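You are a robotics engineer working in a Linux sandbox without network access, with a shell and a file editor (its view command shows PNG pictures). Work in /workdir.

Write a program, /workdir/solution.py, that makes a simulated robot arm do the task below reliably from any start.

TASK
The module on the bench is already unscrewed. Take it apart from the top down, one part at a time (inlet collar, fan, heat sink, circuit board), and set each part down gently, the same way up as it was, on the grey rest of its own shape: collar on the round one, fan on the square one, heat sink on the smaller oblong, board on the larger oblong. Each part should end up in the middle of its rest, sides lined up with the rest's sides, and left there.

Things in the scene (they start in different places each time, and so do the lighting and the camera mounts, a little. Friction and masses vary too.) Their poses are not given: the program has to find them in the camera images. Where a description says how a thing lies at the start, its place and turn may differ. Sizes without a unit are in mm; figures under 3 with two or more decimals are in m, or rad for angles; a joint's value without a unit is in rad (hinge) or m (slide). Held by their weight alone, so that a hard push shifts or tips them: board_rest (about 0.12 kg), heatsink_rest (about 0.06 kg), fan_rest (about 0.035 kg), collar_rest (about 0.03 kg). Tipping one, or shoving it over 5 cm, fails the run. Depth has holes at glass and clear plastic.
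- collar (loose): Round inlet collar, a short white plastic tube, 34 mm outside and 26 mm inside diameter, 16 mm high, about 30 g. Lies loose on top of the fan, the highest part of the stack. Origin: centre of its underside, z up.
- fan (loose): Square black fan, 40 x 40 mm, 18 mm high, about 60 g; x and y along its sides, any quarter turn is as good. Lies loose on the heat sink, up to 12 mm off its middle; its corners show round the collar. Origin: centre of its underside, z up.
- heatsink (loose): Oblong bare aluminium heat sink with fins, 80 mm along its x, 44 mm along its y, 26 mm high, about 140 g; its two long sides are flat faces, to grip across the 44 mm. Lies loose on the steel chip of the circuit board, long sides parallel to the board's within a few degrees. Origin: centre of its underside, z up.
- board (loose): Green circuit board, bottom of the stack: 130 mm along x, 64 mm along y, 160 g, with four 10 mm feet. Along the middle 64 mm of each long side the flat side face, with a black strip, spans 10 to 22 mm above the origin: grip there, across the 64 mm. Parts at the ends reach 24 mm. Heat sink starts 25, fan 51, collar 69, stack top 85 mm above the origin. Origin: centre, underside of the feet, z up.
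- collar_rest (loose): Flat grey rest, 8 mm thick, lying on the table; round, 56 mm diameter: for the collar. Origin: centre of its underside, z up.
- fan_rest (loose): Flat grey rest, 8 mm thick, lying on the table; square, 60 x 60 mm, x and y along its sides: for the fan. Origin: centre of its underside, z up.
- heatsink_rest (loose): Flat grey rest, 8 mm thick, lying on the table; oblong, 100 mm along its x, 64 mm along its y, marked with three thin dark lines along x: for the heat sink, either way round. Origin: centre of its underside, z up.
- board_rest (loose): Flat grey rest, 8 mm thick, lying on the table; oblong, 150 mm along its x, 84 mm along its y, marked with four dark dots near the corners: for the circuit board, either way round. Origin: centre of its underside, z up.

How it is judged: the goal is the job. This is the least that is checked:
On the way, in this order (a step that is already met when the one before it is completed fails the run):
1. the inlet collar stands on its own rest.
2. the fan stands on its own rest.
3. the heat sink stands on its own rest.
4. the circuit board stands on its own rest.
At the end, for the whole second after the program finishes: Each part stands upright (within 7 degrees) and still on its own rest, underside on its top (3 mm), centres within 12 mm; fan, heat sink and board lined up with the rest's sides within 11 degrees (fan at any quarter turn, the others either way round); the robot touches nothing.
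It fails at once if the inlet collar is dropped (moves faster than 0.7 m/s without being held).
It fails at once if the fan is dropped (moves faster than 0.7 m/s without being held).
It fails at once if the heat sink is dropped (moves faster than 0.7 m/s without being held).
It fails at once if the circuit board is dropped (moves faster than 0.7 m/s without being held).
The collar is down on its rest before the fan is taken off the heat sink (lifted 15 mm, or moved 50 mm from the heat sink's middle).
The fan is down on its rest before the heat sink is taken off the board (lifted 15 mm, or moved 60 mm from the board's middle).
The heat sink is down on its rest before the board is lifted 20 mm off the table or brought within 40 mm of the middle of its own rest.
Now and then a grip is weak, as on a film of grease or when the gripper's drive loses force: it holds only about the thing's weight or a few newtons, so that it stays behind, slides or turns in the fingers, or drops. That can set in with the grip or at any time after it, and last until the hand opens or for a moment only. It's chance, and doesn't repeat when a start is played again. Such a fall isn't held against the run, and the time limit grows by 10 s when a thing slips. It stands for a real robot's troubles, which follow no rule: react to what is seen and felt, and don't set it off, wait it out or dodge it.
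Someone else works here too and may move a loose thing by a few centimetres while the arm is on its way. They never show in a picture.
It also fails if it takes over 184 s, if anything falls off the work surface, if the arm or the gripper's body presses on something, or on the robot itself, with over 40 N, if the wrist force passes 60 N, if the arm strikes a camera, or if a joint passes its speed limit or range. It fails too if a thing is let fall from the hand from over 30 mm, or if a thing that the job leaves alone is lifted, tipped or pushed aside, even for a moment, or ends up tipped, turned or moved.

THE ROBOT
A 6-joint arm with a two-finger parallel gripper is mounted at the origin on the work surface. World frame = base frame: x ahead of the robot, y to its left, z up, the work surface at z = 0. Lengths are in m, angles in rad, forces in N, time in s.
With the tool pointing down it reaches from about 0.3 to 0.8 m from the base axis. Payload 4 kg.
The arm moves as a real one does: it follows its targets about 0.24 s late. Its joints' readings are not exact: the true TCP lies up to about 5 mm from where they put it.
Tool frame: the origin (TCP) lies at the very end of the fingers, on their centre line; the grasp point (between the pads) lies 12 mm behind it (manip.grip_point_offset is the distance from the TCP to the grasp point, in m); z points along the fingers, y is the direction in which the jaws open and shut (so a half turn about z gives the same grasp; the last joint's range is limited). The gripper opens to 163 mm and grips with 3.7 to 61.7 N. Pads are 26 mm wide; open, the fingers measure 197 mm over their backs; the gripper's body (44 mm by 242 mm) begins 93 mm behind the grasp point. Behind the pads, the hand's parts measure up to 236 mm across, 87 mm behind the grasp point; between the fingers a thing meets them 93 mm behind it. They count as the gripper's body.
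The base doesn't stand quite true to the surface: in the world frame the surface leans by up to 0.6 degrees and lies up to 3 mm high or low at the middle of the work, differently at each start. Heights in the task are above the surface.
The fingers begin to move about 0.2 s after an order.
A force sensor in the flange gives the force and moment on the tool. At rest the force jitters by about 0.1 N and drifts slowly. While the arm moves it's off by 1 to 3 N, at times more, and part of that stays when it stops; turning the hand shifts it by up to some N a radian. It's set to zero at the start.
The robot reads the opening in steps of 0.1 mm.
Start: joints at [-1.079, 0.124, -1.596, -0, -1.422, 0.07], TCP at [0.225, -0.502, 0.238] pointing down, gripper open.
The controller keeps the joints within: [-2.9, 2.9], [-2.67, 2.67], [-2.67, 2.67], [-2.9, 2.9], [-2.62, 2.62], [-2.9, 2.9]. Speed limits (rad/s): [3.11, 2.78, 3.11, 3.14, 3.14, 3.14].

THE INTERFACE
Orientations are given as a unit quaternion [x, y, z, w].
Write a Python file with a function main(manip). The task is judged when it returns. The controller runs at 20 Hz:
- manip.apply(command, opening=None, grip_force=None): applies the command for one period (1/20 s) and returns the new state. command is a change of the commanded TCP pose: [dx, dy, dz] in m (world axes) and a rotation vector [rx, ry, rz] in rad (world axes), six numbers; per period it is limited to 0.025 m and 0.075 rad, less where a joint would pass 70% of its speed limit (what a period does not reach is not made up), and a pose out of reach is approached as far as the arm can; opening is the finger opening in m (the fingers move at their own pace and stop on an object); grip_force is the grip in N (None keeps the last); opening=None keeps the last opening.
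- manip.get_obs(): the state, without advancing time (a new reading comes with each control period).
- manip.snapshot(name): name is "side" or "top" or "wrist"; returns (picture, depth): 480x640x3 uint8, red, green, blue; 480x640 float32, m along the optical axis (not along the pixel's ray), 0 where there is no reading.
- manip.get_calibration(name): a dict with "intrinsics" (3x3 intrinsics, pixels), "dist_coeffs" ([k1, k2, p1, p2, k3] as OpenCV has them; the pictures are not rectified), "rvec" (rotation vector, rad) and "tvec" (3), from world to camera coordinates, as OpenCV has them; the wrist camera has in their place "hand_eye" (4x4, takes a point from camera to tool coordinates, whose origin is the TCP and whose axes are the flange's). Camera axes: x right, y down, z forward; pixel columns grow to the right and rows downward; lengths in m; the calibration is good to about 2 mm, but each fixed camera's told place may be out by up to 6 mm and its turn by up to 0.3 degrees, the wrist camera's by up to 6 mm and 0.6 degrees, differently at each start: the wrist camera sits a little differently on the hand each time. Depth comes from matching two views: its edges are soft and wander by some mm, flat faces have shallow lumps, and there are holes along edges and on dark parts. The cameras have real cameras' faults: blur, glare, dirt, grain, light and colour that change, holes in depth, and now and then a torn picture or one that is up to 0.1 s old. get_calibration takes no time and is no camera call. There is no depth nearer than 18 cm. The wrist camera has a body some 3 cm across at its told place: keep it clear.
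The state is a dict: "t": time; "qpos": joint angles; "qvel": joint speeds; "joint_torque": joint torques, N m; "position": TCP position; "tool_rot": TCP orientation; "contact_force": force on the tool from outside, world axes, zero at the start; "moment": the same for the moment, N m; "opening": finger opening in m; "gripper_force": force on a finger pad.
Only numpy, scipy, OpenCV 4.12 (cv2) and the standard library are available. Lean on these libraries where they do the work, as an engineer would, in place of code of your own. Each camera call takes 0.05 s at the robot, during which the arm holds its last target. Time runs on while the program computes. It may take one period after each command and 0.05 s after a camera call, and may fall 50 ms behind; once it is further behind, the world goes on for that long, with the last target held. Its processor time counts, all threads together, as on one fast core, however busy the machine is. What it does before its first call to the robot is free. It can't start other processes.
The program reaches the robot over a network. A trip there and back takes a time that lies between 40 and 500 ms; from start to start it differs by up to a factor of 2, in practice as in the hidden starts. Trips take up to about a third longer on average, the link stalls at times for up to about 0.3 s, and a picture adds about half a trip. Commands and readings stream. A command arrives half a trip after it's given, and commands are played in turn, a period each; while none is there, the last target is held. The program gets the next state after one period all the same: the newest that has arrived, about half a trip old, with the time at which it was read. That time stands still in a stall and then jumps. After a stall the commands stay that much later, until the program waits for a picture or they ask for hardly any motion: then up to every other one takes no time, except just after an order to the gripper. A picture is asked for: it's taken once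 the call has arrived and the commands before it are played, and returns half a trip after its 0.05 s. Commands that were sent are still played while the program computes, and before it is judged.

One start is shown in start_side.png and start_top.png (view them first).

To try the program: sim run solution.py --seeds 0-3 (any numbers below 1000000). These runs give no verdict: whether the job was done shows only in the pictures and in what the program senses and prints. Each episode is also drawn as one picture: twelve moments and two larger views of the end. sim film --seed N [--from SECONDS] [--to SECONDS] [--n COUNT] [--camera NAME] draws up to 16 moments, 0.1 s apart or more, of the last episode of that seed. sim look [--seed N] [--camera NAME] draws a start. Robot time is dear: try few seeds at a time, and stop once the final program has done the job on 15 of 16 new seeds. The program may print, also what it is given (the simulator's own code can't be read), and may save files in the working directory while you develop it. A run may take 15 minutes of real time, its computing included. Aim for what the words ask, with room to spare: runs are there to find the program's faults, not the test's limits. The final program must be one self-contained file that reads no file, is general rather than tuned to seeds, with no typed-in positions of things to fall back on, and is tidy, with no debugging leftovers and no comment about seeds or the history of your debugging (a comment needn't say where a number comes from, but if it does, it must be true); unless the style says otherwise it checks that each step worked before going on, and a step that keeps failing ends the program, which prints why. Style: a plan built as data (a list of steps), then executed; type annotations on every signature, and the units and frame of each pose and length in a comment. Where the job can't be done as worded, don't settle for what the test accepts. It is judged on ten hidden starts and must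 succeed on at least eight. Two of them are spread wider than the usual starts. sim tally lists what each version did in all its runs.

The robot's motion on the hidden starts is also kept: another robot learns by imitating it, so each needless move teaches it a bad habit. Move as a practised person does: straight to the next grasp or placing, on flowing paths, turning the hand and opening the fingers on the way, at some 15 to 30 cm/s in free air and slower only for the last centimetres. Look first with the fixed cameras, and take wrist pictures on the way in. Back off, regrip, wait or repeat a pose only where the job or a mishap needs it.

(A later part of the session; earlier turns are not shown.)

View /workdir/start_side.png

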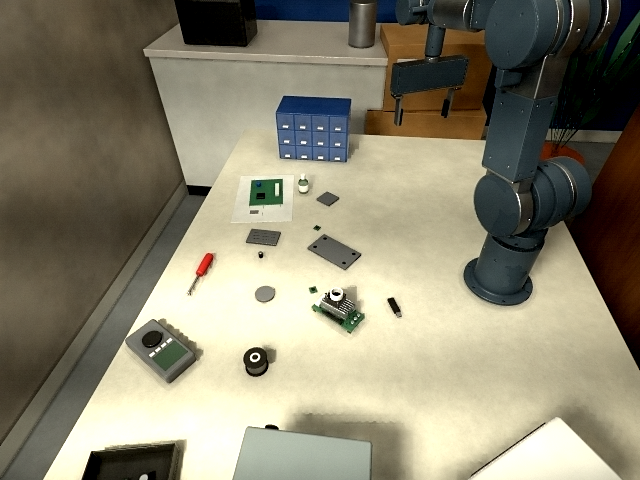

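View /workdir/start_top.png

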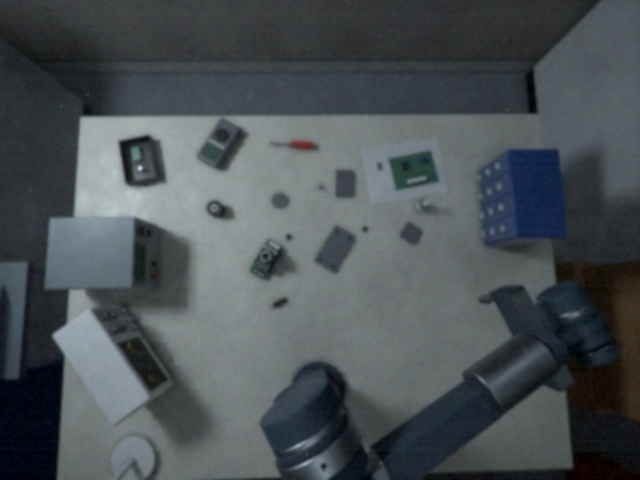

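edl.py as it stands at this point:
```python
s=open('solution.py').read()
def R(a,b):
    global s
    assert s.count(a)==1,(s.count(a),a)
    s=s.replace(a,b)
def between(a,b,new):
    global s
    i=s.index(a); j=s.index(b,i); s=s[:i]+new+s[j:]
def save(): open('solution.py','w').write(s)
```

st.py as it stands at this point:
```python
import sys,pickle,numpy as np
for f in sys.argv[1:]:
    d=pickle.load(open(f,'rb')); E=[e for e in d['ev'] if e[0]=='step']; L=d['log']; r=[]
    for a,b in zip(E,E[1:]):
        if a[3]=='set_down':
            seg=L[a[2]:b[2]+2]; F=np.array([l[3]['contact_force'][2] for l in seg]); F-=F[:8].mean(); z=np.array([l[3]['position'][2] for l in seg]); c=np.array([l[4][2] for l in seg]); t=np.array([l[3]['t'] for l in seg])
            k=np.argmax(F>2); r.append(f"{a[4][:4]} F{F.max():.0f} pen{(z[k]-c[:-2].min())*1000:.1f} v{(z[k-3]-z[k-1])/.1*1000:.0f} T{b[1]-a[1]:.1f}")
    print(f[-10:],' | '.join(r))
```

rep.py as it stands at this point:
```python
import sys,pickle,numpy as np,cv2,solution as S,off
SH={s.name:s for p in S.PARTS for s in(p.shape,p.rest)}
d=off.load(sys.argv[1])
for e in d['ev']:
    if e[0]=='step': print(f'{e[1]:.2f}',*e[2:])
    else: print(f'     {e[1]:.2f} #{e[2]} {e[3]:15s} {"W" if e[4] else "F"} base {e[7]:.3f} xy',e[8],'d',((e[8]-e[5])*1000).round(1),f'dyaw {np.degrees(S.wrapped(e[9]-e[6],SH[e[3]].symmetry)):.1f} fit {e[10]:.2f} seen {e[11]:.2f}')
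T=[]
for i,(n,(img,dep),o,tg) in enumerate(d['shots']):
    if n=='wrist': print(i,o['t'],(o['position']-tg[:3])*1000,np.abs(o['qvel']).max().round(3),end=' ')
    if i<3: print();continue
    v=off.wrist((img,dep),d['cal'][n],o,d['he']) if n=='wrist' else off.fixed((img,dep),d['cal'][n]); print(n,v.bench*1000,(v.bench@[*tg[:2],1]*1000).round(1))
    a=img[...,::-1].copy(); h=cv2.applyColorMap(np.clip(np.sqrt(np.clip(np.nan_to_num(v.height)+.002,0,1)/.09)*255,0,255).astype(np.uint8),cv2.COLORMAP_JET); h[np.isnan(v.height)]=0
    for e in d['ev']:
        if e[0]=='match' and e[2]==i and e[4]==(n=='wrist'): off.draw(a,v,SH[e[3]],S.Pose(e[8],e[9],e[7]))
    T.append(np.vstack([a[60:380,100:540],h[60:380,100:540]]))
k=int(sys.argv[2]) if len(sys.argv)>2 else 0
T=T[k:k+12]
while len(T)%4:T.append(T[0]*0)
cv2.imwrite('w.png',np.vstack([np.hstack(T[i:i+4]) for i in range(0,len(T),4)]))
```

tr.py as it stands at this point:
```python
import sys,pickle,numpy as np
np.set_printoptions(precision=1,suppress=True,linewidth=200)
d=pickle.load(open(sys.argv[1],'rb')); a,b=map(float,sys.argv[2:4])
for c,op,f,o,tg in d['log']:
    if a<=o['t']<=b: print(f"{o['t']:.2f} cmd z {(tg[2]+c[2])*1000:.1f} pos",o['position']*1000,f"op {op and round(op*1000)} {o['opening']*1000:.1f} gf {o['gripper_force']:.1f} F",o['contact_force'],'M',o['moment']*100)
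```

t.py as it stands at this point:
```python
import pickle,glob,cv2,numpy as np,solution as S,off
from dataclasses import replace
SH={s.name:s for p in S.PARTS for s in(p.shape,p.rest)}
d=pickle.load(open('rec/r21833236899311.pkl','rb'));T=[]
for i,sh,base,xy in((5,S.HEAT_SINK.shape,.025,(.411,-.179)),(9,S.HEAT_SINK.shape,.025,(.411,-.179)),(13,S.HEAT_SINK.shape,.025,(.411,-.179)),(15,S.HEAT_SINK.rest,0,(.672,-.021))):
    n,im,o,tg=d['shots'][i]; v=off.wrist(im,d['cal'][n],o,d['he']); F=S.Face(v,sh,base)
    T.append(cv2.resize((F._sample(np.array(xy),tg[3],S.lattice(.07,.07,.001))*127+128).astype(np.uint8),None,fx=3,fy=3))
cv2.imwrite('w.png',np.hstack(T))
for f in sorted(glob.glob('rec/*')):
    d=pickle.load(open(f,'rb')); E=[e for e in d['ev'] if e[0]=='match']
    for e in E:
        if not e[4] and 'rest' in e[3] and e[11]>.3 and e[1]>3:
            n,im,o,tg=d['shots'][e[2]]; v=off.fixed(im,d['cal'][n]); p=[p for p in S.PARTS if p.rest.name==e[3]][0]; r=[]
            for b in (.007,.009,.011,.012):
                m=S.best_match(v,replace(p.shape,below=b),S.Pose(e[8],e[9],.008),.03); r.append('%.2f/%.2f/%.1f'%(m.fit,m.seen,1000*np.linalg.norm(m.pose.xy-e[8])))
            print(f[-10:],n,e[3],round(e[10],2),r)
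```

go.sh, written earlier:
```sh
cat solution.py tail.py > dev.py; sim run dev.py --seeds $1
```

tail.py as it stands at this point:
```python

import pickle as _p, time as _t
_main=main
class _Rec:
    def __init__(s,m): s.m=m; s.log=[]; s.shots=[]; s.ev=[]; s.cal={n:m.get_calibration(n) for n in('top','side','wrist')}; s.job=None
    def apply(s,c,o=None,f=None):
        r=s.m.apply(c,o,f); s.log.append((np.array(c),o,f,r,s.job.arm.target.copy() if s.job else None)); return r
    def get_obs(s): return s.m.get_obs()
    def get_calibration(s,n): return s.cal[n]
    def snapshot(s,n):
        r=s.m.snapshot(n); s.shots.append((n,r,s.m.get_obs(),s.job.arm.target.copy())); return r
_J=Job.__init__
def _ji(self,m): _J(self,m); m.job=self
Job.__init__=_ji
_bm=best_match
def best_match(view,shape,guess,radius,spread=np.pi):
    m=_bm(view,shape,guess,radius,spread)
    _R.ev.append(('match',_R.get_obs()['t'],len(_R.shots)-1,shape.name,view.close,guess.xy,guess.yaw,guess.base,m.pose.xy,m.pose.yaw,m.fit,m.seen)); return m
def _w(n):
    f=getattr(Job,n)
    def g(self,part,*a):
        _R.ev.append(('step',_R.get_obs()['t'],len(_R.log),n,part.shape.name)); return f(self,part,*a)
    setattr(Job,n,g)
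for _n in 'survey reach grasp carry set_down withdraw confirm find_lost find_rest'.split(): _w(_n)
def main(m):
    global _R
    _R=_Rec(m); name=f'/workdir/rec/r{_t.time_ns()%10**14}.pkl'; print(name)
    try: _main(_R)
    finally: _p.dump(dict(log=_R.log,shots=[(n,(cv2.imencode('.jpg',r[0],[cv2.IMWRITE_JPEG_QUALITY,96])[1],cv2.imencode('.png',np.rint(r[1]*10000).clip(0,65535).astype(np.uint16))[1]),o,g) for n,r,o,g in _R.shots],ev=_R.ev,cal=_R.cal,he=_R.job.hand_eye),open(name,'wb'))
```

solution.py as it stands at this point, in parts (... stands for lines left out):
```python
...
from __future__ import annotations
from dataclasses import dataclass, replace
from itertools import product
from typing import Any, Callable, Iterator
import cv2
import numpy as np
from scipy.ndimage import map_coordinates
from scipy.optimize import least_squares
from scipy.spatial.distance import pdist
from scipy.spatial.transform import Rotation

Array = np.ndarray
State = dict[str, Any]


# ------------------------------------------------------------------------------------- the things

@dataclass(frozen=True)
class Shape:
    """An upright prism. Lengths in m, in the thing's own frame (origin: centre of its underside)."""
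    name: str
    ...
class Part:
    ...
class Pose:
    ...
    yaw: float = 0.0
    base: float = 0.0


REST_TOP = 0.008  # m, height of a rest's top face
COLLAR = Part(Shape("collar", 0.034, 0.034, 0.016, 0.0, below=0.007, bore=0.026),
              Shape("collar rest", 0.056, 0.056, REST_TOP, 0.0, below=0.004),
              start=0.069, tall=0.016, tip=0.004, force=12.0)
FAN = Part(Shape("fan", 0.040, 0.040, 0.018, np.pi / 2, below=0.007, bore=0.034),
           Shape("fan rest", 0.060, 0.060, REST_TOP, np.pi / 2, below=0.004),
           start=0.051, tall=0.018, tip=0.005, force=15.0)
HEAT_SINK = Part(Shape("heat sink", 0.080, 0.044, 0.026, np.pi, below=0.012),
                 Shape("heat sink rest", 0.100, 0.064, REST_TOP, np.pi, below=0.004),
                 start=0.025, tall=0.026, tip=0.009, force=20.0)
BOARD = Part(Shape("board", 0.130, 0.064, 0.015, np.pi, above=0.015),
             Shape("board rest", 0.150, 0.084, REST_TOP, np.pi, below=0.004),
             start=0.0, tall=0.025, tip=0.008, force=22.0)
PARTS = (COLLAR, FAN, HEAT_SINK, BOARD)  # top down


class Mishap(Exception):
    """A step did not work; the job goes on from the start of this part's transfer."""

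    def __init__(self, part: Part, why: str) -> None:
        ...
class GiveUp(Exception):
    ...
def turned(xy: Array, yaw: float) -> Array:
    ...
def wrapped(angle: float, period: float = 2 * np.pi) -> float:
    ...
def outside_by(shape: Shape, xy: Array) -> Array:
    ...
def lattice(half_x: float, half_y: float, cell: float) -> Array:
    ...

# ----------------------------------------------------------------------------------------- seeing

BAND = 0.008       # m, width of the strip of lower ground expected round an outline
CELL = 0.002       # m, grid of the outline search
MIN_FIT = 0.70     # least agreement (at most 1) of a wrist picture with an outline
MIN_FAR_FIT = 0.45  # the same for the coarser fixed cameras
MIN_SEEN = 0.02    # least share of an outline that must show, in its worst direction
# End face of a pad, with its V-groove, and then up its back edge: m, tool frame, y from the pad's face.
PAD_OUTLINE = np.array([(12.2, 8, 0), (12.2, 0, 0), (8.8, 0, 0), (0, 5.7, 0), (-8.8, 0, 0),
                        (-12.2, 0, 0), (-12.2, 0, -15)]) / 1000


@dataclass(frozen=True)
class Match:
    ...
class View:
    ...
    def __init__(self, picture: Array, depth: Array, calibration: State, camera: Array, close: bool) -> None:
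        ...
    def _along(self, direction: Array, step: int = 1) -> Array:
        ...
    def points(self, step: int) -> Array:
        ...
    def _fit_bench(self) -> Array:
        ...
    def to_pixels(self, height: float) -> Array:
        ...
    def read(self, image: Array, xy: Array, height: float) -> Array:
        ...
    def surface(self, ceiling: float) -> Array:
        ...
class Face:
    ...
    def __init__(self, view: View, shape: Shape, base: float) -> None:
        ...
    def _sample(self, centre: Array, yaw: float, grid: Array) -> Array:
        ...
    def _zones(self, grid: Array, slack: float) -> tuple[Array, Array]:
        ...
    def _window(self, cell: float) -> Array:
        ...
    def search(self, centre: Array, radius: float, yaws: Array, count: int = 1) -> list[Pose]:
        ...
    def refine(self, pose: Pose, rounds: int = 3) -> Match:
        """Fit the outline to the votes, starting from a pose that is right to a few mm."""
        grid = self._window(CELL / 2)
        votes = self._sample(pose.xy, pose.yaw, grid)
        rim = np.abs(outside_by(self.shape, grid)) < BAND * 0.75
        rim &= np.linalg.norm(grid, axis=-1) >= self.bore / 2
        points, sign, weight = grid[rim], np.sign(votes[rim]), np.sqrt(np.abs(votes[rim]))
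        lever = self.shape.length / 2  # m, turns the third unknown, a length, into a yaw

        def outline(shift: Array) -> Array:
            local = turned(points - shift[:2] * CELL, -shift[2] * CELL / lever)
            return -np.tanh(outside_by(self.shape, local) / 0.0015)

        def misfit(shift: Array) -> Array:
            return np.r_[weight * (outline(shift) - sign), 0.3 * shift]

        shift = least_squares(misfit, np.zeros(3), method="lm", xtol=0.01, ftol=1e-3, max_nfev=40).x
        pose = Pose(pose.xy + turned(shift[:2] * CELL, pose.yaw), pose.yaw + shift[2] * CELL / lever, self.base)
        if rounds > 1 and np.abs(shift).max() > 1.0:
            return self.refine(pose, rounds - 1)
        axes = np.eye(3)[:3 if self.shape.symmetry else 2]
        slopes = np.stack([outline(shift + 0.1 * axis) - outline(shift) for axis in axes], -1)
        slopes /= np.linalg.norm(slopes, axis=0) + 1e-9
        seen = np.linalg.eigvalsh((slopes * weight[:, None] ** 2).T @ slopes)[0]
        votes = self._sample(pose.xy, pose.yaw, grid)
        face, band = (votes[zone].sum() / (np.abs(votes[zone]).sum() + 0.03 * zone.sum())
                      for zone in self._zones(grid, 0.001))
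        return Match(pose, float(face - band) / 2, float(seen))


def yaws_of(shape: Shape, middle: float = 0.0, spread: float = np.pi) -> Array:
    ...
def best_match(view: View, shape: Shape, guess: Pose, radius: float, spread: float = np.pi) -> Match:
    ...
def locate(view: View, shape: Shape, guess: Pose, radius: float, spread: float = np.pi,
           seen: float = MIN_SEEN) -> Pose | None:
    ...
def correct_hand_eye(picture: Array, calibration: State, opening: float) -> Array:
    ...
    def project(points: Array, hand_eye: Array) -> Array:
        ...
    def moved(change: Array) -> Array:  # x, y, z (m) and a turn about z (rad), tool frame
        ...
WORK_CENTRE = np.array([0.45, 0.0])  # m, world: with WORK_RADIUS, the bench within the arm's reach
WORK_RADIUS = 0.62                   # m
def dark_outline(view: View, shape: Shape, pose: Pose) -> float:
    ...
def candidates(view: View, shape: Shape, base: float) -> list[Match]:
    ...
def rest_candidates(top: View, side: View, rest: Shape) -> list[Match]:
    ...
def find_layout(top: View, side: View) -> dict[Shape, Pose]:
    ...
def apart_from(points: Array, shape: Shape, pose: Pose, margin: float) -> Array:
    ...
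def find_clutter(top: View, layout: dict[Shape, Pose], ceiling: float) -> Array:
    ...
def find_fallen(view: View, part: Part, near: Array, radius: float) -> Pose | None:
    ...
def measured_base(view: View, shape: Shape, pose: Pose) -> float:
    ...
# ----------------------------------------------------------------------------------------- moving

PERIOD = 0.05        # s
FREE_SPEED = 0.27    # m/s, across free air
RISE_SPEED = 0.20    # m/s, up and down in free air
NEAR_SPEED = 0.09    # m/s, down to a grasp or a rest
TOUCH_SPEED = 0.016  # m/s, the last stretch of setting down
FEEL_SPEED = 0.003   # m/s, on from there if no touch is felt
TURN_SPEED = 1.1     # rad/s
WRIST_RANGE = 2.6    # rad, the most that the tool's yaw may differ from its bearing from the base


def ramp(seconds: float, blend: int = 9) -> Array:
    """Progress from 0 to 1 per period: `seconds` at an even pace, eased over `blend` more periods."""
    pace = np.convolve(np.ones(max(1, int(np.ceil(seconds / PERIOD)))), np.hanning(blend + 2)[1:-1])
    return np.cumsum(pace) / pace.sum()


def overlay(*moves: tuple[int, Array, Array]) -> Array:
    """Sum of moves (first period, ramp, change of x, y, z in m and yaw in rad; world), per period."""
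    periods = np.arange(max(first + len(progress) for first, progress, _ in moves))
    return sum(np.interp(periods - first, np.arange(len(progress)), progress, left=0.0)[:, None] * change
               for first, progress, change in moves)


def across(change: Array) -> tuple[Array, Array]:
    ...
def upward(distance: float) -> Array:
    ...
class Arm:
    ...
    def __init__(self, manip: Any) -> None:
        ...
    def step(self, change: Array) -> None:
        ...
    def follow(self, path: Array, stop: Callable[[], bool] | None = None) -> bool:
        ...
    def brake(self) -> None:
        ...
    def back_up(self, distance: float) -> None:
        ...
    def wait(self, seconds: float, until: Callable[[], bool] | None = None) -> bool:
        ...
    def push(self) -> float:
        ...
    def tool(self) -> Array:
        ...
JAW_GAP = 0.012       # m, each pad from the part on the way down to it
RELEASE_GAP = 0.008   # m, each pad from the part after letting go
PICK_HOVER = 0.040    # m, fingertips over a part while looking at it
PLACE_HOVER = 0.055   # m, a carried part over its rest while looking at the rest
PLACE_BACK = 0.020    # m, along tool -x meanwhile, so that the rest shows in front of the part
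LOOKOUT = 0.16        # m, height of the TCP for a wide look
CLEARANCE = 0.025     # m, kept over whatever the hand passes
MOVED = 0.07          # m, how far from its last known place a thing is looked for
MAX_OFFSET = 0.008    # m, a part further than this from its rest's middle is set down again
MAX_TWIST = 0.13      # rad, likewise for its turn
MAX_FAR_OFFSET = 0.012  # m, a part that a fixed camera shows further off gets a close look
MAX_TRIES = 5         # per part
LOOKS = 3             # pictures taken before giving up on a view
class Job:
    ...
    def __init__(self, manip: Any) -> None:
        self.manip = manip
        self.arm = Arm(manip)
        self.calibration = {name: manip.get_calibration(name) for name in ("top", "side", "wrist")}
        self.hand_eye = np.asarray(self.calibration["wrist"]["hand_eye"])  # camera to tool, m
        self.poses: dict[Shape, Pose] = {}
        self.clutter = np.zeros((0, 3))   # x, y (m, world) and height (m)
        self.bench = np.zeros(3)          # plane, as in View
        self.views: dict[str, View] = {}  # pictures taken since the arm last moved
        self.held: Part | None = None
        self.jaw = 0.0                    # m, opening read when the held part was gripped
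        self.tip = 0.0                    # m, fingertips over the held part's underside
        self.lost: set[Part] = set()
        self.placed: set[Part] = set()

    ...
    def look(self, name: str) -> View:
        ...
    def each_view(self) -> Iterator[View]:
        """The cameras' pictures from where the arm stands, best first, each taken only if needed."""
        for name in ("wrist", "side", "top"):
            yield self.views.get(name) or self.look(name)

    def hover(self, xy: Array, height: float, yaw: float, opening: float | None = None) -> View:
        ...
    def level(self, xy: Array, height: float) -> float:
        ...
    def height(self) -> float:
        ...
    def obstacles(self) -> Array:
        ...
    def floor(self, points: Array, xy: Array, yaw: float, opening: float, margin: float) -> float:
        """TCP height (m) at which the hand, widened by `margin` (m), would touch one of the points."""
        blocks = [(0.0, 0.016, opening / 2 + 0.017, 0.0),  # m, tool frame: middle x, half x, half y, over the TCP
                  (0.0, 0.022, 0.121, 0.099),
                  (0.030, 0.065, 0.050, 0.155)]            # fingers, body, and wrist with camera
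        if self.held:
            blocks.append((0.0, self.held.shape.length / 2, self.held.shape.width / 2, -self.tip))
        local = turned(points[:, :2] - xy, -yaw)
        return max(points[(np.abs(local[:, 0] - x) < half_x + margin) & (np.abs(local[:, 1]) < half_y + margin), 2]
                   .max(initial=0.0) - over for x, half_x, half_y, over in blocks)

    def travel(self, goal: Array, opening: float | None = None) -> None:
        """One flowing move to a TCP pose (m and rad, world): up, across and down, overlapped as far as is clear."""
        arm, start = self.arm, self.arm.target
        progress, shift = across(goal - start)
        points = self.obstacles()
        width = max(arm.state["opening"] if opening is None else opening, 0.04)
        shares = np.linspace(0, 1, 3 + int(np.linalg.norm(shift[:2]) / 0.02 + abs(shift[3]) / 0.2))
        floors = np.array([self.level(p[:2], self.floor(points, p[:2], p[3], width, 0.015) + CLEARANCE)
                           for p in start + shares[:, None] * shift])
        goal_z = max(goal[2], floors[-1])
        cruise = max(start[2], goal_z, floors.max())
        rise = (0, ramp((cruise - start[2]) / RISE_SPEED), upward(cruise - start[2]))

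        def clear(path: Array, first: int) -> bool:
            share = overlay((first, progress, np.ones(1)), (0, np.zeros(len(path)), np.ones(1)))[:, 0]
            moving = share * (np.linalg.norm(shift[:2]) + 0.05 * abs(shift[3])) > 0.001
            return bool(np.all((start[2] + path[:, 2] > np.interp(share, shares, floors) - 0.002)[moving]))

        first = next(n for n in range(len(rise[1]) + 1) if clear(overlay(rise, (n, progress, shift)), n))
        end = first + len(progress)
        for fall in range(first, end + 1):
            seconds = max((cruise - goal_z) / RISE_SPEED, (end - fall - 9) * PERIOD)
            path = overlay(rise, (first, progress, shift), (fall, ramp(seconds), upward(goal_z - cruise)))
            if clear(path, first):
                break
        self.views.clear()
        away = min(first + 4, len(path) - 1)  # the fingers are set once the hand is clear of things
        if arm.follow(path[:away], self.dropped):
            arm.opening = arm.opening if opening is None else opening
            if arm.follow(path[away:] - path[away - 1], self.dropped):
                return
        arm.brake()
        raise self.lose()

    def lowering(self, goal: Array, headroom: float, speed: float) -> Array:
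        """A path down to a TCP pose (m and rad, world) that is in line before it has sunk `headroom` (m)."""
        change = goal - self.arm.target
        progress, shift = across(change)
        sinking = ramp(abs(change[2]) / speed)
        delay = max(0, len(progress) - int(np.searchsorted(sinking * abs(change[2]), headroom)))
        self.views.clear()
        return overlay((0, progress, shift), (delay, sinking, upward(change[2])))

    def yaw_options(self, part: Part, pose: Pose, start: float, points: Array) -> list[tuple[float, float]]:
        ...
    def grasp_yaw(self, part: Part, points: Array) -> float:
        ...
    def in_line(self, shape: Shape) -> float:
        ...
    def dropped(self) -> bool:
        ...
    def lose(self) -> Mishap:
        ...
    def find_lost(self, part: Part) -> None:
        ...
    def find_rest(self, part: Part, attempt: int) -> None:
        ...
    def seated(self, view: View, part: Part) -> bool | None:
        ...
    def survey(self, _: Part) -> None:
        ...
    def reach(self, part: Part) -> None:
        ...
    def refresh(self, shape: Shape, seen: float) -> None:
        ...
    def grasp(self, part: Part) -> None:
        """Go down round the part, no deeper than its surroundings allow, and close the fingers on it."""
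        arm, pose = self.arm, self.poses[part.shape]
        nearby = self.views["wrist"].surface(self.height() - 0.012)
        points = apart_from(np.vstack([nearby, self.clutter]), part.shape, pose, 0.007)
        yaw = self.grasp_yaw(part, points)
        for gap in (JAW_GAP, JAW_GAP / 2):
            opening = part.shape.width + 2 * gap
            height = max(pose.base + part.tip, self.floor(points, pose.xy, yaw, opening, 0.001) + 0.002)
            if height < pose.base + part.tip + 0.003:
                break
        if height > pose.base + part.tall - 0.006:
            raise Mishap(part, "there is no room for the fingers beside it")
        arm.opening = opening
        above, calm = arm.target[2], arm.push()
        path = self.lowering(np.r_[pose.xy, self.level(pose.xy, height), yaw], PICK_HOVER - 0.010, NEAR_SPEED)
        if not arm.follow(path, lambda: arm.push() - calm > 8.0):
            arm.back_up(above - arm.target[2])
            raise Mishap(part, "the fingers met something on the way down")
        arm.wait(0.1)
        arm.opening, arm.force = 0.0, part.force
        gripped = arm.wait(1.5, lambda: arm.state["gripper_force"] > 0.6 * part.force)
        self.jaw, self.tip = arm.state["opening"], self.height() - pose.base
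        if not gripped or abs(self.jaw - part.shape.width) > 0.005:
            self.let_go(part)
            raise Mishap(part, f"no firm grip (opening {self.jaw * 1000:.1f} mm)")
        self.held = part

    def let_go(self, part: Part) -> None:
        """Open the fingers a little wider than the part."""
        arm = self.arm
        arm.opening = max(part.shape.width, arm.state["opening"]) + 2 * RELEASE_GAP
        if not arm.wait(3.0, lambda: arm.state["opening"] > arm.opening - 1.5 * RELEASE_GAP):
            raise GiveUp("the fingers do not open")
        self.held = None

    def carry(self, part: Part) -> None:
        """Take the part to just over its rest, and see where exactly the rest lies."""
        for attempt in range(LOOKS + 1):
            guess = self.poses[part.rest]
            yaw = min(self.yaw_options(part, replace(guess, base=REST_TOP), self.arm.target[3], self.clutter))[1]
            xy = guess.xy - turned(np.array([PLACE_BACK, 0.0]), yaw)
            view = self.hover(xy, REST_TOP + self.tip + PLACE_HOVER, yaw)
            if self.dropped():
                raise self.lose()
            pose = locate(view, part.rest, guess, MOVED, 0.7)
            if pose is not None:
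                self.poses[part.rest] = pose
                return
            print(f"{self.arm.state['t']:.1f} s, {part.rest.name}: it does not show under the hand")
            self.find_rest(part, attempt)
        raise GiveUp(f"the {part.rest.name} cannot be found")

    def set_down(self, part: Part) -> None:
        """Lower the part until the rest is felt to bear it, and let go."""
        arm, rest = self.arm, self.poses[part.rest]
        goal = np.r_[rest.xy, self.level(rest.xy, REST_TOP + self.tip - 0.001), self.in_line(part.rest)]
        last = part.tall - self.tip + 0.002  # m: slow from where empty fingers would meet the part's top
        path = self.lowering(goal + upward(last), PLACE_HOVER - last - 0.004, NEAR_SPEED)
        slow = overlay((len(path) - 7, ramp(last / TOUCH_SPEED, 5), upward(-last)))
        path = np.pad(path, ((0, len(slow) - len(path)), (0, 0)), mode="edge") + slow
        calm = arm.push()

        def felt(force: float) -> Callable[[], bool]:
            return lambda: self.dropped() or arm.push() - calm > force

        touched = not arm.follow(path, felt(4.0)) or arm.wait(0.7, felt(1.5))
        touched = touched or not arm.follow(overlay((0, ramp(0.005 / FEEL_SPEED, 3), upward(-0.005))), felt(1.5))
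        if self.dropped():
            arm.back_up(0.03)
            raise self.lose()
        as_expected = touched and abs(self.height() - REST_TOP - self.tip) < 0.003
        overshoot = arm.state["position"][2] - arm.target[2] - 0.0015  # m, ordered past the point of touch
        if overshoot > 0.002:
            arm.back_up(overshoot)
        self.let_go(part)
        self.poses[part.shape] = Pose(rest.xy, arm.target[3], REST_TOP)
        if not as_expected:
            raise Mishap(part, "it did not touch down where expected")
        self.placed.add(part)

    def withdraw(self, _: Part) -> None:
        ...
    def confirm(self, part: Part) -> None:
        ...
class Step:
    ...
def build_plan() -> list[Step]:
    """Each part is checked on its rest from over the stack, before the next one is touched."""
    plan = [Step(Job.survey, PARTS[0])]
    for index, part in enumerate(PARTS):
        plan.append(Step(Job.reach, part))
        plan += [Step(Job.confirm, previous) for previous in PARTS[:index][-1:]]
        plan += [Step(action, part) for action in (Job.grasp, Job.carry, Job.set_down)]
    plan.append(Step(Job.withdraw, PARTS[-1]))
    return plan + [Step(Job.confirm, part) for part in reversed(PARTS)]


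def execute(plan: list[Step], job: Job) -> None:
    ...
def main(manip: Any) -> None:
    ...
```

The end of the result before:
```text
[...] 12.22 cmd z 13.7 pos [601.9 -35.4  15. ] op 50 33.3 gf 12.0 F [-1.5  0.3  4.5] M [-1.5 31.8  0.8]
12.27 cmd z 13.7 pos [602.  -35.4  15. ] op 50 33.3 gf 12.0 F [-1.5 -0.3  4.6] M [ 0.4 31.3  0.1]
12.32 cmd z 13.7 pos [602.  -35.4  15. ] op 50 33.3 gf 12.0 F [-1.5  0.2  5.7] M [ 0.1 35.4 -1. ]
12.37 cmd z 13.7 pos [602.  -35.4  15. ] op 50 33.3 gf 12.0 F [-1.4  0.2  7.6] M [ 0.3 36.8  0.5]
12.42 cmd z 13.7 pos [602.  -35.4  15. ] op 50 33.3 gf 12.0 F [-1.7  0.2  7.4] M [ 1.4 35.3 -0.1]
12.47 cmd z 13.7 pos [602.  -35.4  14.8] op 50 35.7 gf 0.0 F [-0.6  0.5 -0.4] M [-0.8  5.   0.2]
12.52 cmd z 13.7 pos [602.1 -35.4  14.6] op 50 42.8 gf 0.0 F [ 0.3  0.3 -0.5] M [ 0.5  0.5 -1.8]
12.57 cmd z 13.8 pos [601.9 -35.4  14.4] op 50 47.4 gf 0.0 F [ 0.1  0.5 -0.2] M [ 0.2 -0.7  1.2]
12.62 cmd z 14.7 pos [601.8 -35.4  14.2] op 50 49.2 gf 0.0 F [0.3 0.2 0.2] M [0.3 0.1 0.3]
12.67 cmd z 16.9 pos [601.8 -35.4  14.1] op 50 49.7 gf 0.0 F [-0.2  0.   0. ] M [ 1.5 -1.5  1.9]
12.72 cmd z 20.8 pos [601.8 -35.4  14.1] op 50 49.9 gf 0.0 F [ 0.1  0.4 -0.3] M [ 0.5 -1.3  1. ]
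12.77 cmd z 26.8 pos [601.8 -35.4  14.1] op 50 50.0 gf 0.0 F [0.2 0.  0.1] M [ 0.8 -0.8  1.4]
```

```bash
cd /workdir; cat > ed4.py <<'E'
from edl import *
R("        axes = np.eye(3)[:3 if self.shape.symmetry else 2]\n","")
R("for axis in axes], -1)","for axis in np.eye(3)[:2]], -1)")
R("MIN_SEEN = 0.02 ","MIN_SEEN = 0.05 ")
R("FEEL_SPEED = 0.003   # m/s, on from there if no touch is felt","FEEL_SPEED = 0.0025  # m/s, on from there until the touch is felt")
R("tip=0.004, force=12.0","tip=0.004, force=10.0");R("force=15.0","force=12.0");R("force=20.0","force=18.0");R("force=22.0","force=20.0")
between("        arm.wait(0.1)\n        arm.opening, arm.force = 0.0","    def let_go",'''        arm.wait(0.05)
        arm.opening, arm.force = 0.0, part.force
        arm.wait(0.05)
        self.held = part

    def secure(self, part: Part) -> None:
        """Wait for the fingers to close, and check that they hold the part firmly."""
        arm = self.arm
        gripped = arm.wait(1.5, lambda: arm.state["gripper_force"] > 0.7 * part.force)
        self.jaw, self.tip = arm.state["opening"], self.height() - self.poses[part.shape].base
        if not gripped or abs(self.jaw - part.shape.width) > 0.005:
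            self.let_go(part)
            raise Mishap(part, f"no firm grip (opening {self.jaw * 1000:.1f} mm)")

''')
R("allow, and close the fingers on it.","allow, and order the fingers to close.")
R('''        self.views.clear()
        return overlay((0, progress''','''        return overlay((0, progress''')
R("# pictures taken since the arm last moved","# pictures taken since the arm last travelled")
R("The cameras' pictures from where the arm stands, best first","The cameras' pictures since the arm last travelled, best first")
between("        goal = np.r_[rest.xy, self.level(rest.xy, REST_TOP + self.tip","        if self.dropped():\n            arm.back_up",'''        expected = REST_TOP + self.tip  # m, TCP height at touch-down
        last = part.tall - self.tip + 0.002  # m: slow from where empty fingers would meet the part's top
        goal = np.r_[rest.xy, self.level(rest.xy, expected + last - 0.0005), self.in_line(part.rest)]
        moves = self.lowering(goal, PLACE_HOVER - last - 0.004, NEAR_SPEED)
        moves.append((len(overlay(*moves)) - 7, ramp(last / TOUCH_SPEED, 5), upward(-last)))
        moves.append((len(overlay(*moves)) - 3, ramp(0.007 / FEEL_SPEED, 3), upward(-0.007)))
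        calm = arm.push()

        def touching() -> bool:
            return arm.push() - calm > (1.8 if self.height() < expected + 0.004 else 6.0)

        touched = not arm.follow(overlay(*moves), lambda: self.dropped() or touching())
''')
R("abs(self.height() - REST_TOP - self.tip) < 0.003","abs(self.height() - expected) < 0.004")
R("speed: float) -> Array:\n        \"\"\"A path down to a TCP pose (m and rad, world) that is in line","speed: float) -> list[Move]:\n        \"\"\"Moves down to a TCP pose (m and rad, world) that is in line")
R("return overlay((0, progress, shift), (delay, sinking, upward(change[2])))","return [(0, progress, shift), (delay, sinking, upward(change[2]))]")
R("        path = self.lowering(np.r_[pose.xy, self.level(pose.xy, height), yaw], PICK_HOVER - 0.010, NEAR_SPEED)\n        if not arm.follow(path,","        moves = self.lowering(np.r_[pose.xy, self.level(pose.xy, height), yaw], PICK_HOVER - 0.010, NEAR_SPEED)\n        if not arm.follow(overlay(*moves),")
R("State = dict[str, Any]\n","State = dict[str, Any]\nMove = tuple[int, Array, Array]  # first period, progress per period, change of x, y, z (m) and yaw (rad), world\n")
R('''*moves: tuple[int, Array, Array]) -> Array:
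    """Sum of moves (first period, ramp, change of x, y, z in m and yaw in rad; world), per period."""''','''*moves: Move) -> Array:
    """The sum of moves that overlap in time: an offset from the starting pose for each period."""''')
R('''        if doubt:
            raise''','''        if doubt:
            if self.held:
                self.let_go(self.held)
            raise''')
between('    """Each part is checked on','    plan.append(Step(Job.withdraw','''    """Each part is checked on its rest while the fingers close on the next, before that one is lifted."""
    plan = [Step(Job.survey, PARTS[0])]
    for previous, part in zip((None, *PARTS), PARTS):
        plan += [Step(Job.reach, part), Step(Job.grasp, part)]
        if previous:
            plan.append(Step(Job.confirm, previous))
        plan += [Step(Job.secure, part), Step(Job.carry, part), Step(Job.set_down, part)]
''')
R('''        arm.opening = max(part.shape.width, arm.state["opening"]) + 2 * RELEASE_GAP
''','''        arm.opening = max(part.shape.width, arm.state["opening"]) + 2 * RELEASE_GAP
''')
save()
E
python3 ed4.py; sed -i 's/reach grasp carry/reach grasp secure carry/' tail.py; rm rec/r21647*; bash go.sh 4-9;  python3 st.py $(ls -t rec/*|head -6)
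```

```text
seed 4: ran (49.64 s, 1.57 s of it while the program computed)
  peaks (forces smoothed over 0.04 s; joint_speed as a share of its limit): {'wrist_N': 19.99, 'joint_speed': 0.44}
  printed:
    /workdir/rec/r22167153988678.pkl
    board: 4.2 mm and 1.3 deg off its rest's middle
    collar: 1.1 mm and 0.0 deg off its rest's middle
    done: all four parts stand on their rests
seed 5: ran (50.68 s, 1.93 s of it while the program computed)
  peaks (forces smoothed over 0.04 s; joint_speed as a share of its limit): {'wrist_N': 21.43, 'joint_speed': 0.3}
  printed:
    /workdir/rec/r22167152334718.pkl
    collar: 2.7 mm and 0.0 deg off its rest's middle
    15.9 s, fan: it slipped out of the fingers
    collar: 2.6 mm and 0.0 deg off its rest's middle
    board: 0.4 mm and 0.6 deg off its rest's middle
    done: all four parts stand on their rests
seed 6: ran (49.02 s, 1.57 s of it while the program computed)
  peaks (forces smoothed over 0.04 s; joint_speed as a share of its limit): {'wrist_N': 19.53, 'joint_speed': 0.35}
  printed:
    /workdir/rec/r22167156791068.pkl
    collar: 0.8 mm and 0.0 deg off its rest's middle
    16.3 s, fan: it slipped out of the fingers
    collar: 0.8 mm and 0.0 deg off its rest's middle
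    fan: 0.9 mm and 2.4 deg off its rest's middle
    board: 1.4 mm and 0.2 deg off its rest's middle
    heat sink: 1.6 mm and 1.5 deg off its rest's middle
    done: all four parts stand on their rests
seed 7: ran (50.25 s, 1.74 s of it while the program computed)
  peaks (forces smoothed over 0.04 s; joint_speed as a share of its limit): {'wrist_N': 34.19, 'joint_speed': 0.33}
  printed:
    /workdir/rec/r22167152185818.pkl
    fan: 2.6 mm and -0.1 deg off its rest's middle
    37.1 s, board: no firm grip (opening 63.9 mm)
    board: 2.1 mm and -0.2 deg off its rest's middle
    done: all four parts stand on their rests
seed 8: ran (49.5 s, 1.64 s of it while the program computed)
  peaks (forces smoothed over 0.04 s; joint_speed as a share of its limit): {'wrist_N': 42.84, 'joint_speed': 0.3}; upsets: ['collar_rest was moved 16 mm at 8.8 s']
  printed:
    /workdir/rec/r22207154416534.pkl
    18.3 s, fan: it slipped out of the fingers
    board: 3.0 mm and -0.1 deg off its rest's middle
    heat sink: 1.4 mm and -0.2 deg off its rest's middle
    fan: 2.1 mm and -0.7 deg off its rest's middle
    collar: 0.9 mm and 0.0 deg off its rest's middle
    done: all four parts stand on their rests
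seed 9: ran (46.28 s, 1.54 s of it while the program computed)
  peaks (forces smoothed over 0.04 s; joint_speed as a share of its limit): {'wrist_N': 16.69, 'joint_speed': 0.43}; upsets: ['collar_rest was moved 22 mm at 4.2 s']
  printed:
    /workdir/rec/r22208463300506.pkl
    collar: 1.5 mm and 0.0 deg off its rest's middle
    board: 1.8 mm and -0.7 deg off its rest's middle
    fan: 3.1 mm and 0.5 deg off its rest's middle
    done: all four parts stand on their rests
seed 4 drawn, picture: /workdir/pics/film_23_4.png
seed 5 drawn, picture: /workdir/pics/film_23_5.png
seed 6 drawn, picture: /workdir/pics/film_23_6.png
seed 7 drawn, picture: /workdir/pics/film_23_7.png
seed 8 drawn, picture: /workdir/pics/film_23_8.png
seed 9 drawn, picture: /workdir/pics/film_23_9.png
6 run
416534.pkl coll F16 pen1.8 v8 T2.6 | fan F26 pen3.2 v16 T2.4 | heat F16 pen2.0 v11 T2.8 | boar F44 pen2.8 v15 T2.6
300506.pkl coll F16 pen2.3 v5 T2.6 | fan F14 pen2.3 v3 T2.9 | heat F17 pen2.2 v4 T2.9 | boar F17 pen2.7 v12 T2.8
334718.pkl coll F14 pen2.2 v10 T2.4 | fan F18 pen2.7 v12 T2.3 | heat F23 pen2.9 v15 T2.5 | boar F15 pen2.1 v3 T2.9
185818.pkl coll F18 pen2.3 v5 T2.6 | fan F11 pen2.2 v3 T2.7 | heat F10 pen2.0 v3 T3.1 | boar F35 pen3.9 v15 T3.0
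791068.pkl coll F19 pen2.8 v14 T2.4 | fan F2 pen57.4 v2 T2.7 | heat F21 pen2.7 v12 T2.8 | boar F12 pen2.3 v5 T2.9
988678.pkl coll F13 pen2.3 v5 T2.7 | fan F16 pen2.3 v7 T2.6 | heat F21 pen2.9 v14 T2.6 | boar F14 pen2.9 v14 T2.6
```

```bash
cd /workdir; python3 rep.py rec/r22207154416534.pkl | grep -E "wrist|set_down|withdraw"; T=$(python3 rep.py rec/r22207154416534.pkl | awk '/withdraw/{print $1}'); python3 tr.py rec/r22207154416534.pkl $(python3 -c "print($T-1.3,$T+0.1)"); cat > t.py <<'E'
import glob,numpy as np,off
# bench level seen at each look, against where the touch was felt
for f in sorted(glob.glob('rec/r22[12]*')):
    d=off.load(f); L=d['log']; E=[e for e in d['ev'] if e[0]=='step']; W=[s for s in d['shots'] if s[0]=='wrist']
    import solution as S
    for i,a in enumerate(E[:-1]):
        if a[3]=='set_down':
            g=[e for e in E[:i] if e[3]=='grasp'][-1]; c=[e for e in E[:i] if e[3]=='carry'][-1]; p=[p for p in S.PARTS if p.shape.name==a[4]][0]
            def lev(t):
                n,im,o,tg=[s for s in W if s[2]['t']<=t+.01][-1]; v=off.wrist(im,d['cal'][n],o,d['he']); return v.bench,(o['position']-tg[:3])[2]*1000,o['qvel']
            b1,r1,q1=lev(g[1]); b2,r2,q2=lev(a[1]); P=L[c[2]-1][3]['position']; tip=P[2]-b1@[*P[:2],1]-p.start
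            seg=L[a[2]:E[i+1][2]]; F=np.array([l[3]['contact_force'][2] for l in seg]); F-=F[:4].mean(); k=30+np.argmax(F[30:]>2); Q=seg[k][3]['position']
            print(f[-10:],a[4][:4],'tip %.1f err %.1f  res pick %.1f place %.1f  r %.2f'%(tip*1000,(Q[2]-b2@[*Q[:2],1]-.008-tip)*1000,r1,r2,np.hypot(*Q[:2])),q1[1:3],q2[1:3],'late %.1f'%((L[a[2]+3][3]['position'][2]-[s for s in W if s[2]['t']<=a[1]+.01][-1][2]['position'][2])*1000))
E
python3 t.py
```

```text
9.97 141 set_down collar
23.91 379 set_down fan
33.48 546 set_down heat sink
43.35 711 set_down board
46.00 764 withdraw board
3 5.1333 [-0.654 -1.029  1.255] 0.016 wrist [-10.614   0.846   4.639] -2.1
4 9.975 [ 0.147 -1.324  0.381] 0.01 wrist [-9.816 -0.338  3.05 ] -1.9
5 15.5583 [-0.09   1.252  1.053] 0.017 wrist [-9.907  0.755  4.468] -1.9
7 19.7833 [-0.824 -0.566  1.152] 0.019 wrist [-8.82   0.468  4.671] -0.9
9 23.9083 [ 0.89   0.206 -0.019] 0.02 wrist [-11.145   2.904   3.17 ] -1.6
10 29.1917 [-0.793 -1.008  1.209] 0.023 wrist [-6.258 -6.391  0.307] -2.5
12 33.4833 [-0.374 -1.376  0.154] 0.014 wrist [-9.699 -5.296  3.602] -2.8
13 38.8167 [0.081 1.177 0.701] 0.016 wrist [-4.75  -7.36  -0.449] -2.2
16 43.35 [ 0.57  -1.056  0.012] 0.015 wrist [-11.19   -5.666   2.477] -2.6
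17 47.8333 [-0.417 -0.135 -0.985] 0.009 wrist [-8.709 -5.414  4.385] 0.2
44.70 cmd z 20.0 pos [447.6  50.2  28.8] op 0.0 63.9 gf 20.0 F [ 5.  -0.4 -1. ] M [-1.3  1.7 -6.5]
44.75 cmd z 19.2 pos [447.4  50.1  27.6] op 0.0 63.9 gf 20.0 F [ 5.   0.1 -0.8] M [-0.2  1.6 -5.3]
44.80 cmd z 18.5 pos [447.3  50.   26.6] op 0.0 63.9 gf 20.0 F [ 4.9 -0.3 -1.5] M [-0.6  1.9 -7.6]
44.85 cmd z 17.7 pos [447.3  49.9  25.7] op 0.0 63.9 gf 20.0 F [ 4.1 -0.2 -1.5] M [-0.2  0.7 -6.8]
44.90 cmd z 16.9 pos [447.3  49.9  24.8] op 0.0 63.9 gf 20.0 F [ 4.1  0.1 -1.5] M [ 0.3  0.2 -4.3]
44.95 cmd z 16.1 pos [447.2  49.8  23.9] op 0.0 63.9 gf 20.0 F [ 3.9 -0.6 -1.6] M [ 1.1  2.9 -4.3]
45.00 cmd z 15.3 pos [447.2  49.8  23. ] op 0.0 63.9 gf 20.0 F [ 4.1 -0.3 -1.1] M [ 0.4  0.9 -4.7]
45.05 cmd z 14.6 pos [447.1  49.8  22.2] op 0.0 63.9 gf 20.0 F [ 4.  -0.2 -0.8] M [ 0.7  2.1 -3.6]
45.10 cmd z 14.1 pos [447.1  49.8  21.3] op 0.0 63.9 gf 20.0 F [ 4.2 -0.7 -1.2] M [ 0.4  1.8 -4.5]
45.15 cmd z 13.7 pos [447.   49.7  20.5] op 0.0 63.9 gf 20.0 F [ 4.7 -0.5 -1.5] M [-0.1  2.8 -5.3]
45.20 cmd z 13.5 pos [447.   49.7  19.7] op 0.0 63.9 gf 20.0 F [ 4.5 -0.2 -1.4] M [-1.9  0.1 -4.4]
45.25 cmd z 13.4 pos [447.   49.7  18.9] op 0.0 63.9 gf 20.0 F [ 4.3 -0.4 -1.3] M [ 0.1  2.2 -4.6]
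45.30 cmd z 13.3 pos [447.   49.7  18.1] op 0.0 63.9 gf 20.0 F [ 4.2 -0.3 -1.7] M [ 0.3  1.9 -3.6]
45.35 cmd z 13.2 pos [446.9  49.7  17.3] op 0.0 63.9 gf 20.0 F [ 4.3 -0.4 -1.6] M [-1.5 -0.3 -3.9]
45.40 cmd z 13.0 pos [446.9  49.7  16.5] op 0.0 63.9 gf 20.0 F [ 4.1 -0.2 -1.7] M [-0.5  0.  -5.1]
45.45 cmd z 12.9 pos [446.9  49.7  15.8] op 0.0 63.9 gf 20.0 F [ 4.1 -0.2 -1.6] M [-0.3  2.1 -4.6]
45.50 cmd z 12.8 pos [446.9  49.7  15.6] op 0.0 63.9 gf 20.0 F [-1.1  0.5 23.9] M [-17.  107.6  -5.3]
45.55 cmd z 12.8 pos [446.9  49.7  15.5] op 80 63.9 gf 20.0 F [-2.1  0.2 29.6] M [-10.5 129.7  -5.5]
45.60 cmd z 12.8 pos [446.9  49.7  15.5] op 80 63.9 gf 20.0 F [-2.3  0.6 29.5] M [-11.2 131.1  -6. ]
45.65 cmd z 12.8 pos [446.9  49.7  15.5] op 80 63.9 gf 20.0 F [-2.2  0.8 29.3] M [-10.9 132.2  -5.7]
45.70 cmd z 12.8 pos [446.9  49.7  15.5] op 80 63.9 gf 20.0 F [-3.1  0.5 31.8] M [-13.  154.2  -8. ]
45.75 cmd z 12.8 pos [446.9  49.7  15.5] op 80 63.9 gf 20.0 F [-3.9  0.6 36.2] M [ -7.  168.1  -3.7]
45.80 cmd z 12.8 pos [446.9  49.7  15.5] op 80 63.9 gf 20.0 F [-3.9  0.8 38.7] M [  6.7 165.7  -1.5]
45.85 cmd z 12.8 pos [446.9  49.7  15.5] op 80 63.9 gf 20.0 F [-5.8  0.4 41.4] M [  3.1 198.6  -1.2]
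45.90 cmd z 12.8 pos [446.9  49.7  15.5] op 80 63.9 gf 20.0 F [-5.9  0.8 42.2] M [  8.1 201.9  -0.6]
45.95 cmd z 12.8 pos [446.9  49.7  14.8] op 80 65.2 gf 0.0 F [ 1.9 -1.4 -2.1] M [-7.6 24.2 -4.7]
46.00 cmd z 12.8 pos [447.8  49.9  14.2] op 80 71.9 gf 0.0 F [ 4.1 -0.5 -1.2] M [-1.4  4.9 -4.2]
46.05 cmd z 13.0 pos [447.5  49.8  13.6] op 80 77.1 gf 0.0 F [ 4.1 -0.2 -0.1] M [-2.1  5.1 -5.1]
46.10 cmd z 13.8 pos [447.2  49.8  13.2] op 80 79.0 gf 0.0 F [ 4.5 -0.5 -0.2] M [-0.1  2.1 -5.2]
185818.pkl coll tip 5.5 err 0.3  res pick 1.4 place 1.4  r 0.42 [0.013 0.01 ] [ 0.003 -0.002] late -0.1
185818.pkl fan tip 6.5 err -0.0  res pick 1.5 place 2.4  r 0.71 [0.015 0.014] [0.02  0.021] late -1.1
185818.pkl heat tip 10.6 err -0.8  res pick 1.4 place 1.9  r 0.69 [-0.001 -0.01 ] [0.018 0.018] late -0.8
185818.pkl boar tip 9.6 err 2.0  res pick -0.4 place 1.2  r 0.55 [-0.008  0.005] [0.009 0.006] late -0.2
334718.pkl coll tip 5.5 err 0.5  res pick 1.7 place 0.9  r 0.58 [0.017 0.017] [-0.008 -0.011] late 0.0
334718.pkl fan tip 7.6 err 0.2  res pick 2.0 place 1.1  r 0.62 [0.01  0.008] [0.006 0.005] late -0.2
334718.pkl heat tip 10.6 err 1.5  res pick 1.3 place 0.9  r 0.51 [0.011 0.008] [-0.004 -0.014] late 0.0
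334718.pkl boar tip 9.6 err -0.1  res pick 1.6 place 1.0  r 0.54 [0.014 0.008] [0.006 0.005] late -0.1
988678.pkl coll tip 5.5 err 0.2  res pick 1.7 place 1.2  r 0.68 [0.021 0.021] [0.006 0.005] late -0.3
988678.pkl fan tip 6.5 err 0.3  res pick 1.2 place 0.7  r 0.57 [0.006 0.005] [-0.006 -0.006] late 0.1
988678.pkl heat tip 10.6 err 1.2  res pick 1.5 place 1.2  r 0.52 [0.014 0.01 ] [0.012 0.008] late -0.3
988678.pkl boar tip 9.6 err 1.3  res pick 1.7 place 1.3  r 0.69 [0.016 0.016] [0.012 0.003] late -0.4
791068.pkl coll tip 5.5 err 1.2  res pick 1.4 place 0.8  r 0.44 [0.013 0.009] [-0.011 -0.019] late 0.1
791068.pkl fan tip 6.5 err -0.1  res pick 0.7 place 1.5  r 0.68 [-0.005 -0.005] [0.013 0.012] late -0.5
791068.pkl heat tip 10.6 err 0.9  res pick 0.9 place 0.2  r 0.55 [-0.006 -0.006] [ 0.003 -0.001] late 0.3
791068.pkl boar tip 9.6 err 0.2  res pick 1.1 place 1.5  r 0.69 [0.007 0.009] [0.01  0.014] late -0.5
416534.pkl coll tip 5.0 err -0.0  res pick 1.3 place 0.4  r 0.56 [0.016 0.013] [0.003 0.005] late -0.0
416534.pkl fan tip 6.0 err 1.8  res pick 1.2 place -0.0  r 0.43 [0.017 0.019] [-0.02  -0.015] late 0.3
416534.pkl heat tip 10.0 err 0.3  res pick 1.2 place 0.2  r 0.62 [0.019 0.016] [0.005 0.008] late 0.2
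416534.pkl boar tip 9.1 err 1.3  res pick 0.7 place 0.0  r 0.45 [0.008 0.008] [-0.015 -0.013] late 0.3
300506.pkl coll tip 5.5 err 0.1  res pick 1.2 place 1.8  r 0.55 [0.012 0.009] [0.01  0.001] late -0.7
300506.pkl fan tip 6.5 err -0.3  res pick 0.7 place 1.4  r 0.60 [-0.009 -0.007] [0.012 0.009] late -0.4
300506.pkl heat tip 10.6 err -0.0  res pick 2.2 place 1.1  r 0.55 [ 0.001 -0.007] [0.006 0.004] late -0.2
300506.pkl boar tip 9.5 err 1.0  res pick 1.1 place 1.5  r 0.62 [-0.001 -0.002] [0.015 0.013] late -0.5
```

```bash
cd /workdir; cat > ed5.py <<'E'
from edl import *
R("expected + last - 0.0005)","expected + last + 0.001)")
R("FEEL_SPEED = 0.0025 ","FEEL_SPEED = 0.002  ")
between("        overshoot = arm.state","        self.let_go(part)\n        self.poses",'''        if touched:  # the target has run on past the touch: take the pressure off
            arm.back_up(max(0.0, arm.state["position"][2] - arm.target[2] - 0.0007))
''')
save()
E
python3 ed5.py; cat > inj.py <<'E'

import random as _r
_rng=_r.Random(_t.time_ns()); _todo={p.shape.name:(_rng.choice(['carry','carry','set_down']),_rng.uniform(0,1)) for p in _rng.sample(PARTS,2)}
_ap=_Rec.apply; _open=[0]
def _apply(s,c,o=None,f=None):
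    st=[e for e in s.ev if e[0]=='step'][-1]
    if st[4] in _todo and _todo[st[4]][0]==st[3] and len(s.log)-st[2]>(12+_todo[st[4]][1]*20 if st[3]=='carry' else _todo[st[4]][1]*12):
        print('FORCED DROP',st[4],st[3],round(s.get_obs()['t'],1)); del _todo[st[4]]; _open[0]=4
    if _open[0]: _open[0]-=1; o=s.job.jaw+0.006
    return _ap(s,c,o,f)
_Rec.apply=_apply
E
cat solution.py tail.py inj.py > drop.py; sim run drop.py --seeds 10-13;  python3 st.py $(ls -t rec/*|head -4)
```

```text
seed 10: stopped at 42.25 s: the force at the wrist passed 60 N (42.25 s, 1.5 s of it while the program computed)
  peaks (forces smoothed over 0.04 s; joint_speed as a share of its limit): {'wrist_N': 61.21, 'joint_speed': 0.48}
  printed:
    /workdir/rec/r22290063421782.pkl
    FORCED DROP fan carry 21.4
    22.4 s, fan: it slipped out of the fingers
    fan: 19.1 mm and -13.3 deg off its rest's middle
    fan: 0.9 mm and 0.6 deg off its rest's middle
    FORCED DROP heat sink set_down 41.3
seed 11: stopped at 12.07 s: the force at the wrist passed 60 N (12.07 s, 1.14 s of it while the program computed)
  peaks (forces smoothed over 0.04 s; joint_speed as a share of its limit): {'wrist_N': 60.14, 'joint_speed': 0.23}
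  printed:
    /workdir/rec/r22290199408304.pkl
    FORCED DROP collar set_down 11.0
seed 12: ran (70.28 s, 2.31 s of it while the program computed)
  peaks (forces smoothed over 0.04 s; joint_speed as a share of its limit): {'wrist_N': 55.63, 'joint_speed': 0.44}
  printed:
    /workdir/rec/r22290126945138.pkl
    7.9 s, collar: it slipped out of the fingers
    FORCED DROP fan set_down 22.7
    23.7 s, fan: it slipped out of the fingers
    fan: 21.7 mm and -0.8 deg off its rest's middle
    fan: 0.4 mm and 0.1 deg off its rest's middle
    51.0 s, board: no firm grip (opening 63.9 mm)
    FORCED DROP board carry 55.3
    56.3 s, board: it slipped out of the fingers
    board: 1.1 mm and -0.3 deg off its rest's middle
    collar: 2.7 mm and 0.0 deg off its rest's middle
    done: all four parts stand on their rests
seed 13: ran (65.66 s, 2.7 s of it while the program computed)
  peaks (forces smoothed over 0.04 s; joint_speed as a share of its limit): {'wrist_N': 12.25, 'joint_speed': 0.44}; upsets: ['collar_rest was moved 32 mm at 4.1 s']
  printed:
    /workdir/rec/r22290203254434.pkl
    FORCED DROP collar carry 7.7
    8.6 s, collar: it slipped out of the fingers
    20.6 s, collar: it did not touch down where expected
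    collar: 3.0 mm and 0.0 deg off its rest's middle
    26.3 s, fan: it slipped out of the fingers
    FORCED DROP board carry 50.6
    51.5 s, board: it slipped out of the fingers
    57.3 s, heat sink: it is off the middle of its rest
    60.0 s, heat sink: there is no room for the fingers beside it
    61.5 s, heat sink: there is no room for the fingers beside it
    62.8 s, heat sink: there is no room for the fingers beside it
    64.0 s, heat sink: there is no room for the fingers beside it
    stopped: 5 tries failed, the last with heat sink: there is no room for the fingers beside it
seed 10 drawn, picture: /workdir/pics/film_27_10.png
seed 11 drawn, picture: /workdir/pics/film_27_11.png
seed 12 drawn, picture: /workdir/pics/film_27_12.png
seed 13 drawn, picture: /workdir/pics/film_27_13.png
4 run
945138.pkl coll F9 pen1.2 v2 T3.4 | fan F56 pen6.2 v32 T1.4 | fan F15 pen1.1 v2 T4.3 | heat F8 pen1.2 v2 T3.8 | boar F5 pen2.4 v15 T2.6
254434.pkl coll F10 pen1.6 v2 T5.4 | fan F13 pen1.8 v3 T2.8 | heat F8 pen1.7 v2 T4.0
421782.pkl coll F12 pen1.4 v2 T4.3 | fan F12 pen1.5 v2 T4.4
408304.pkl
```

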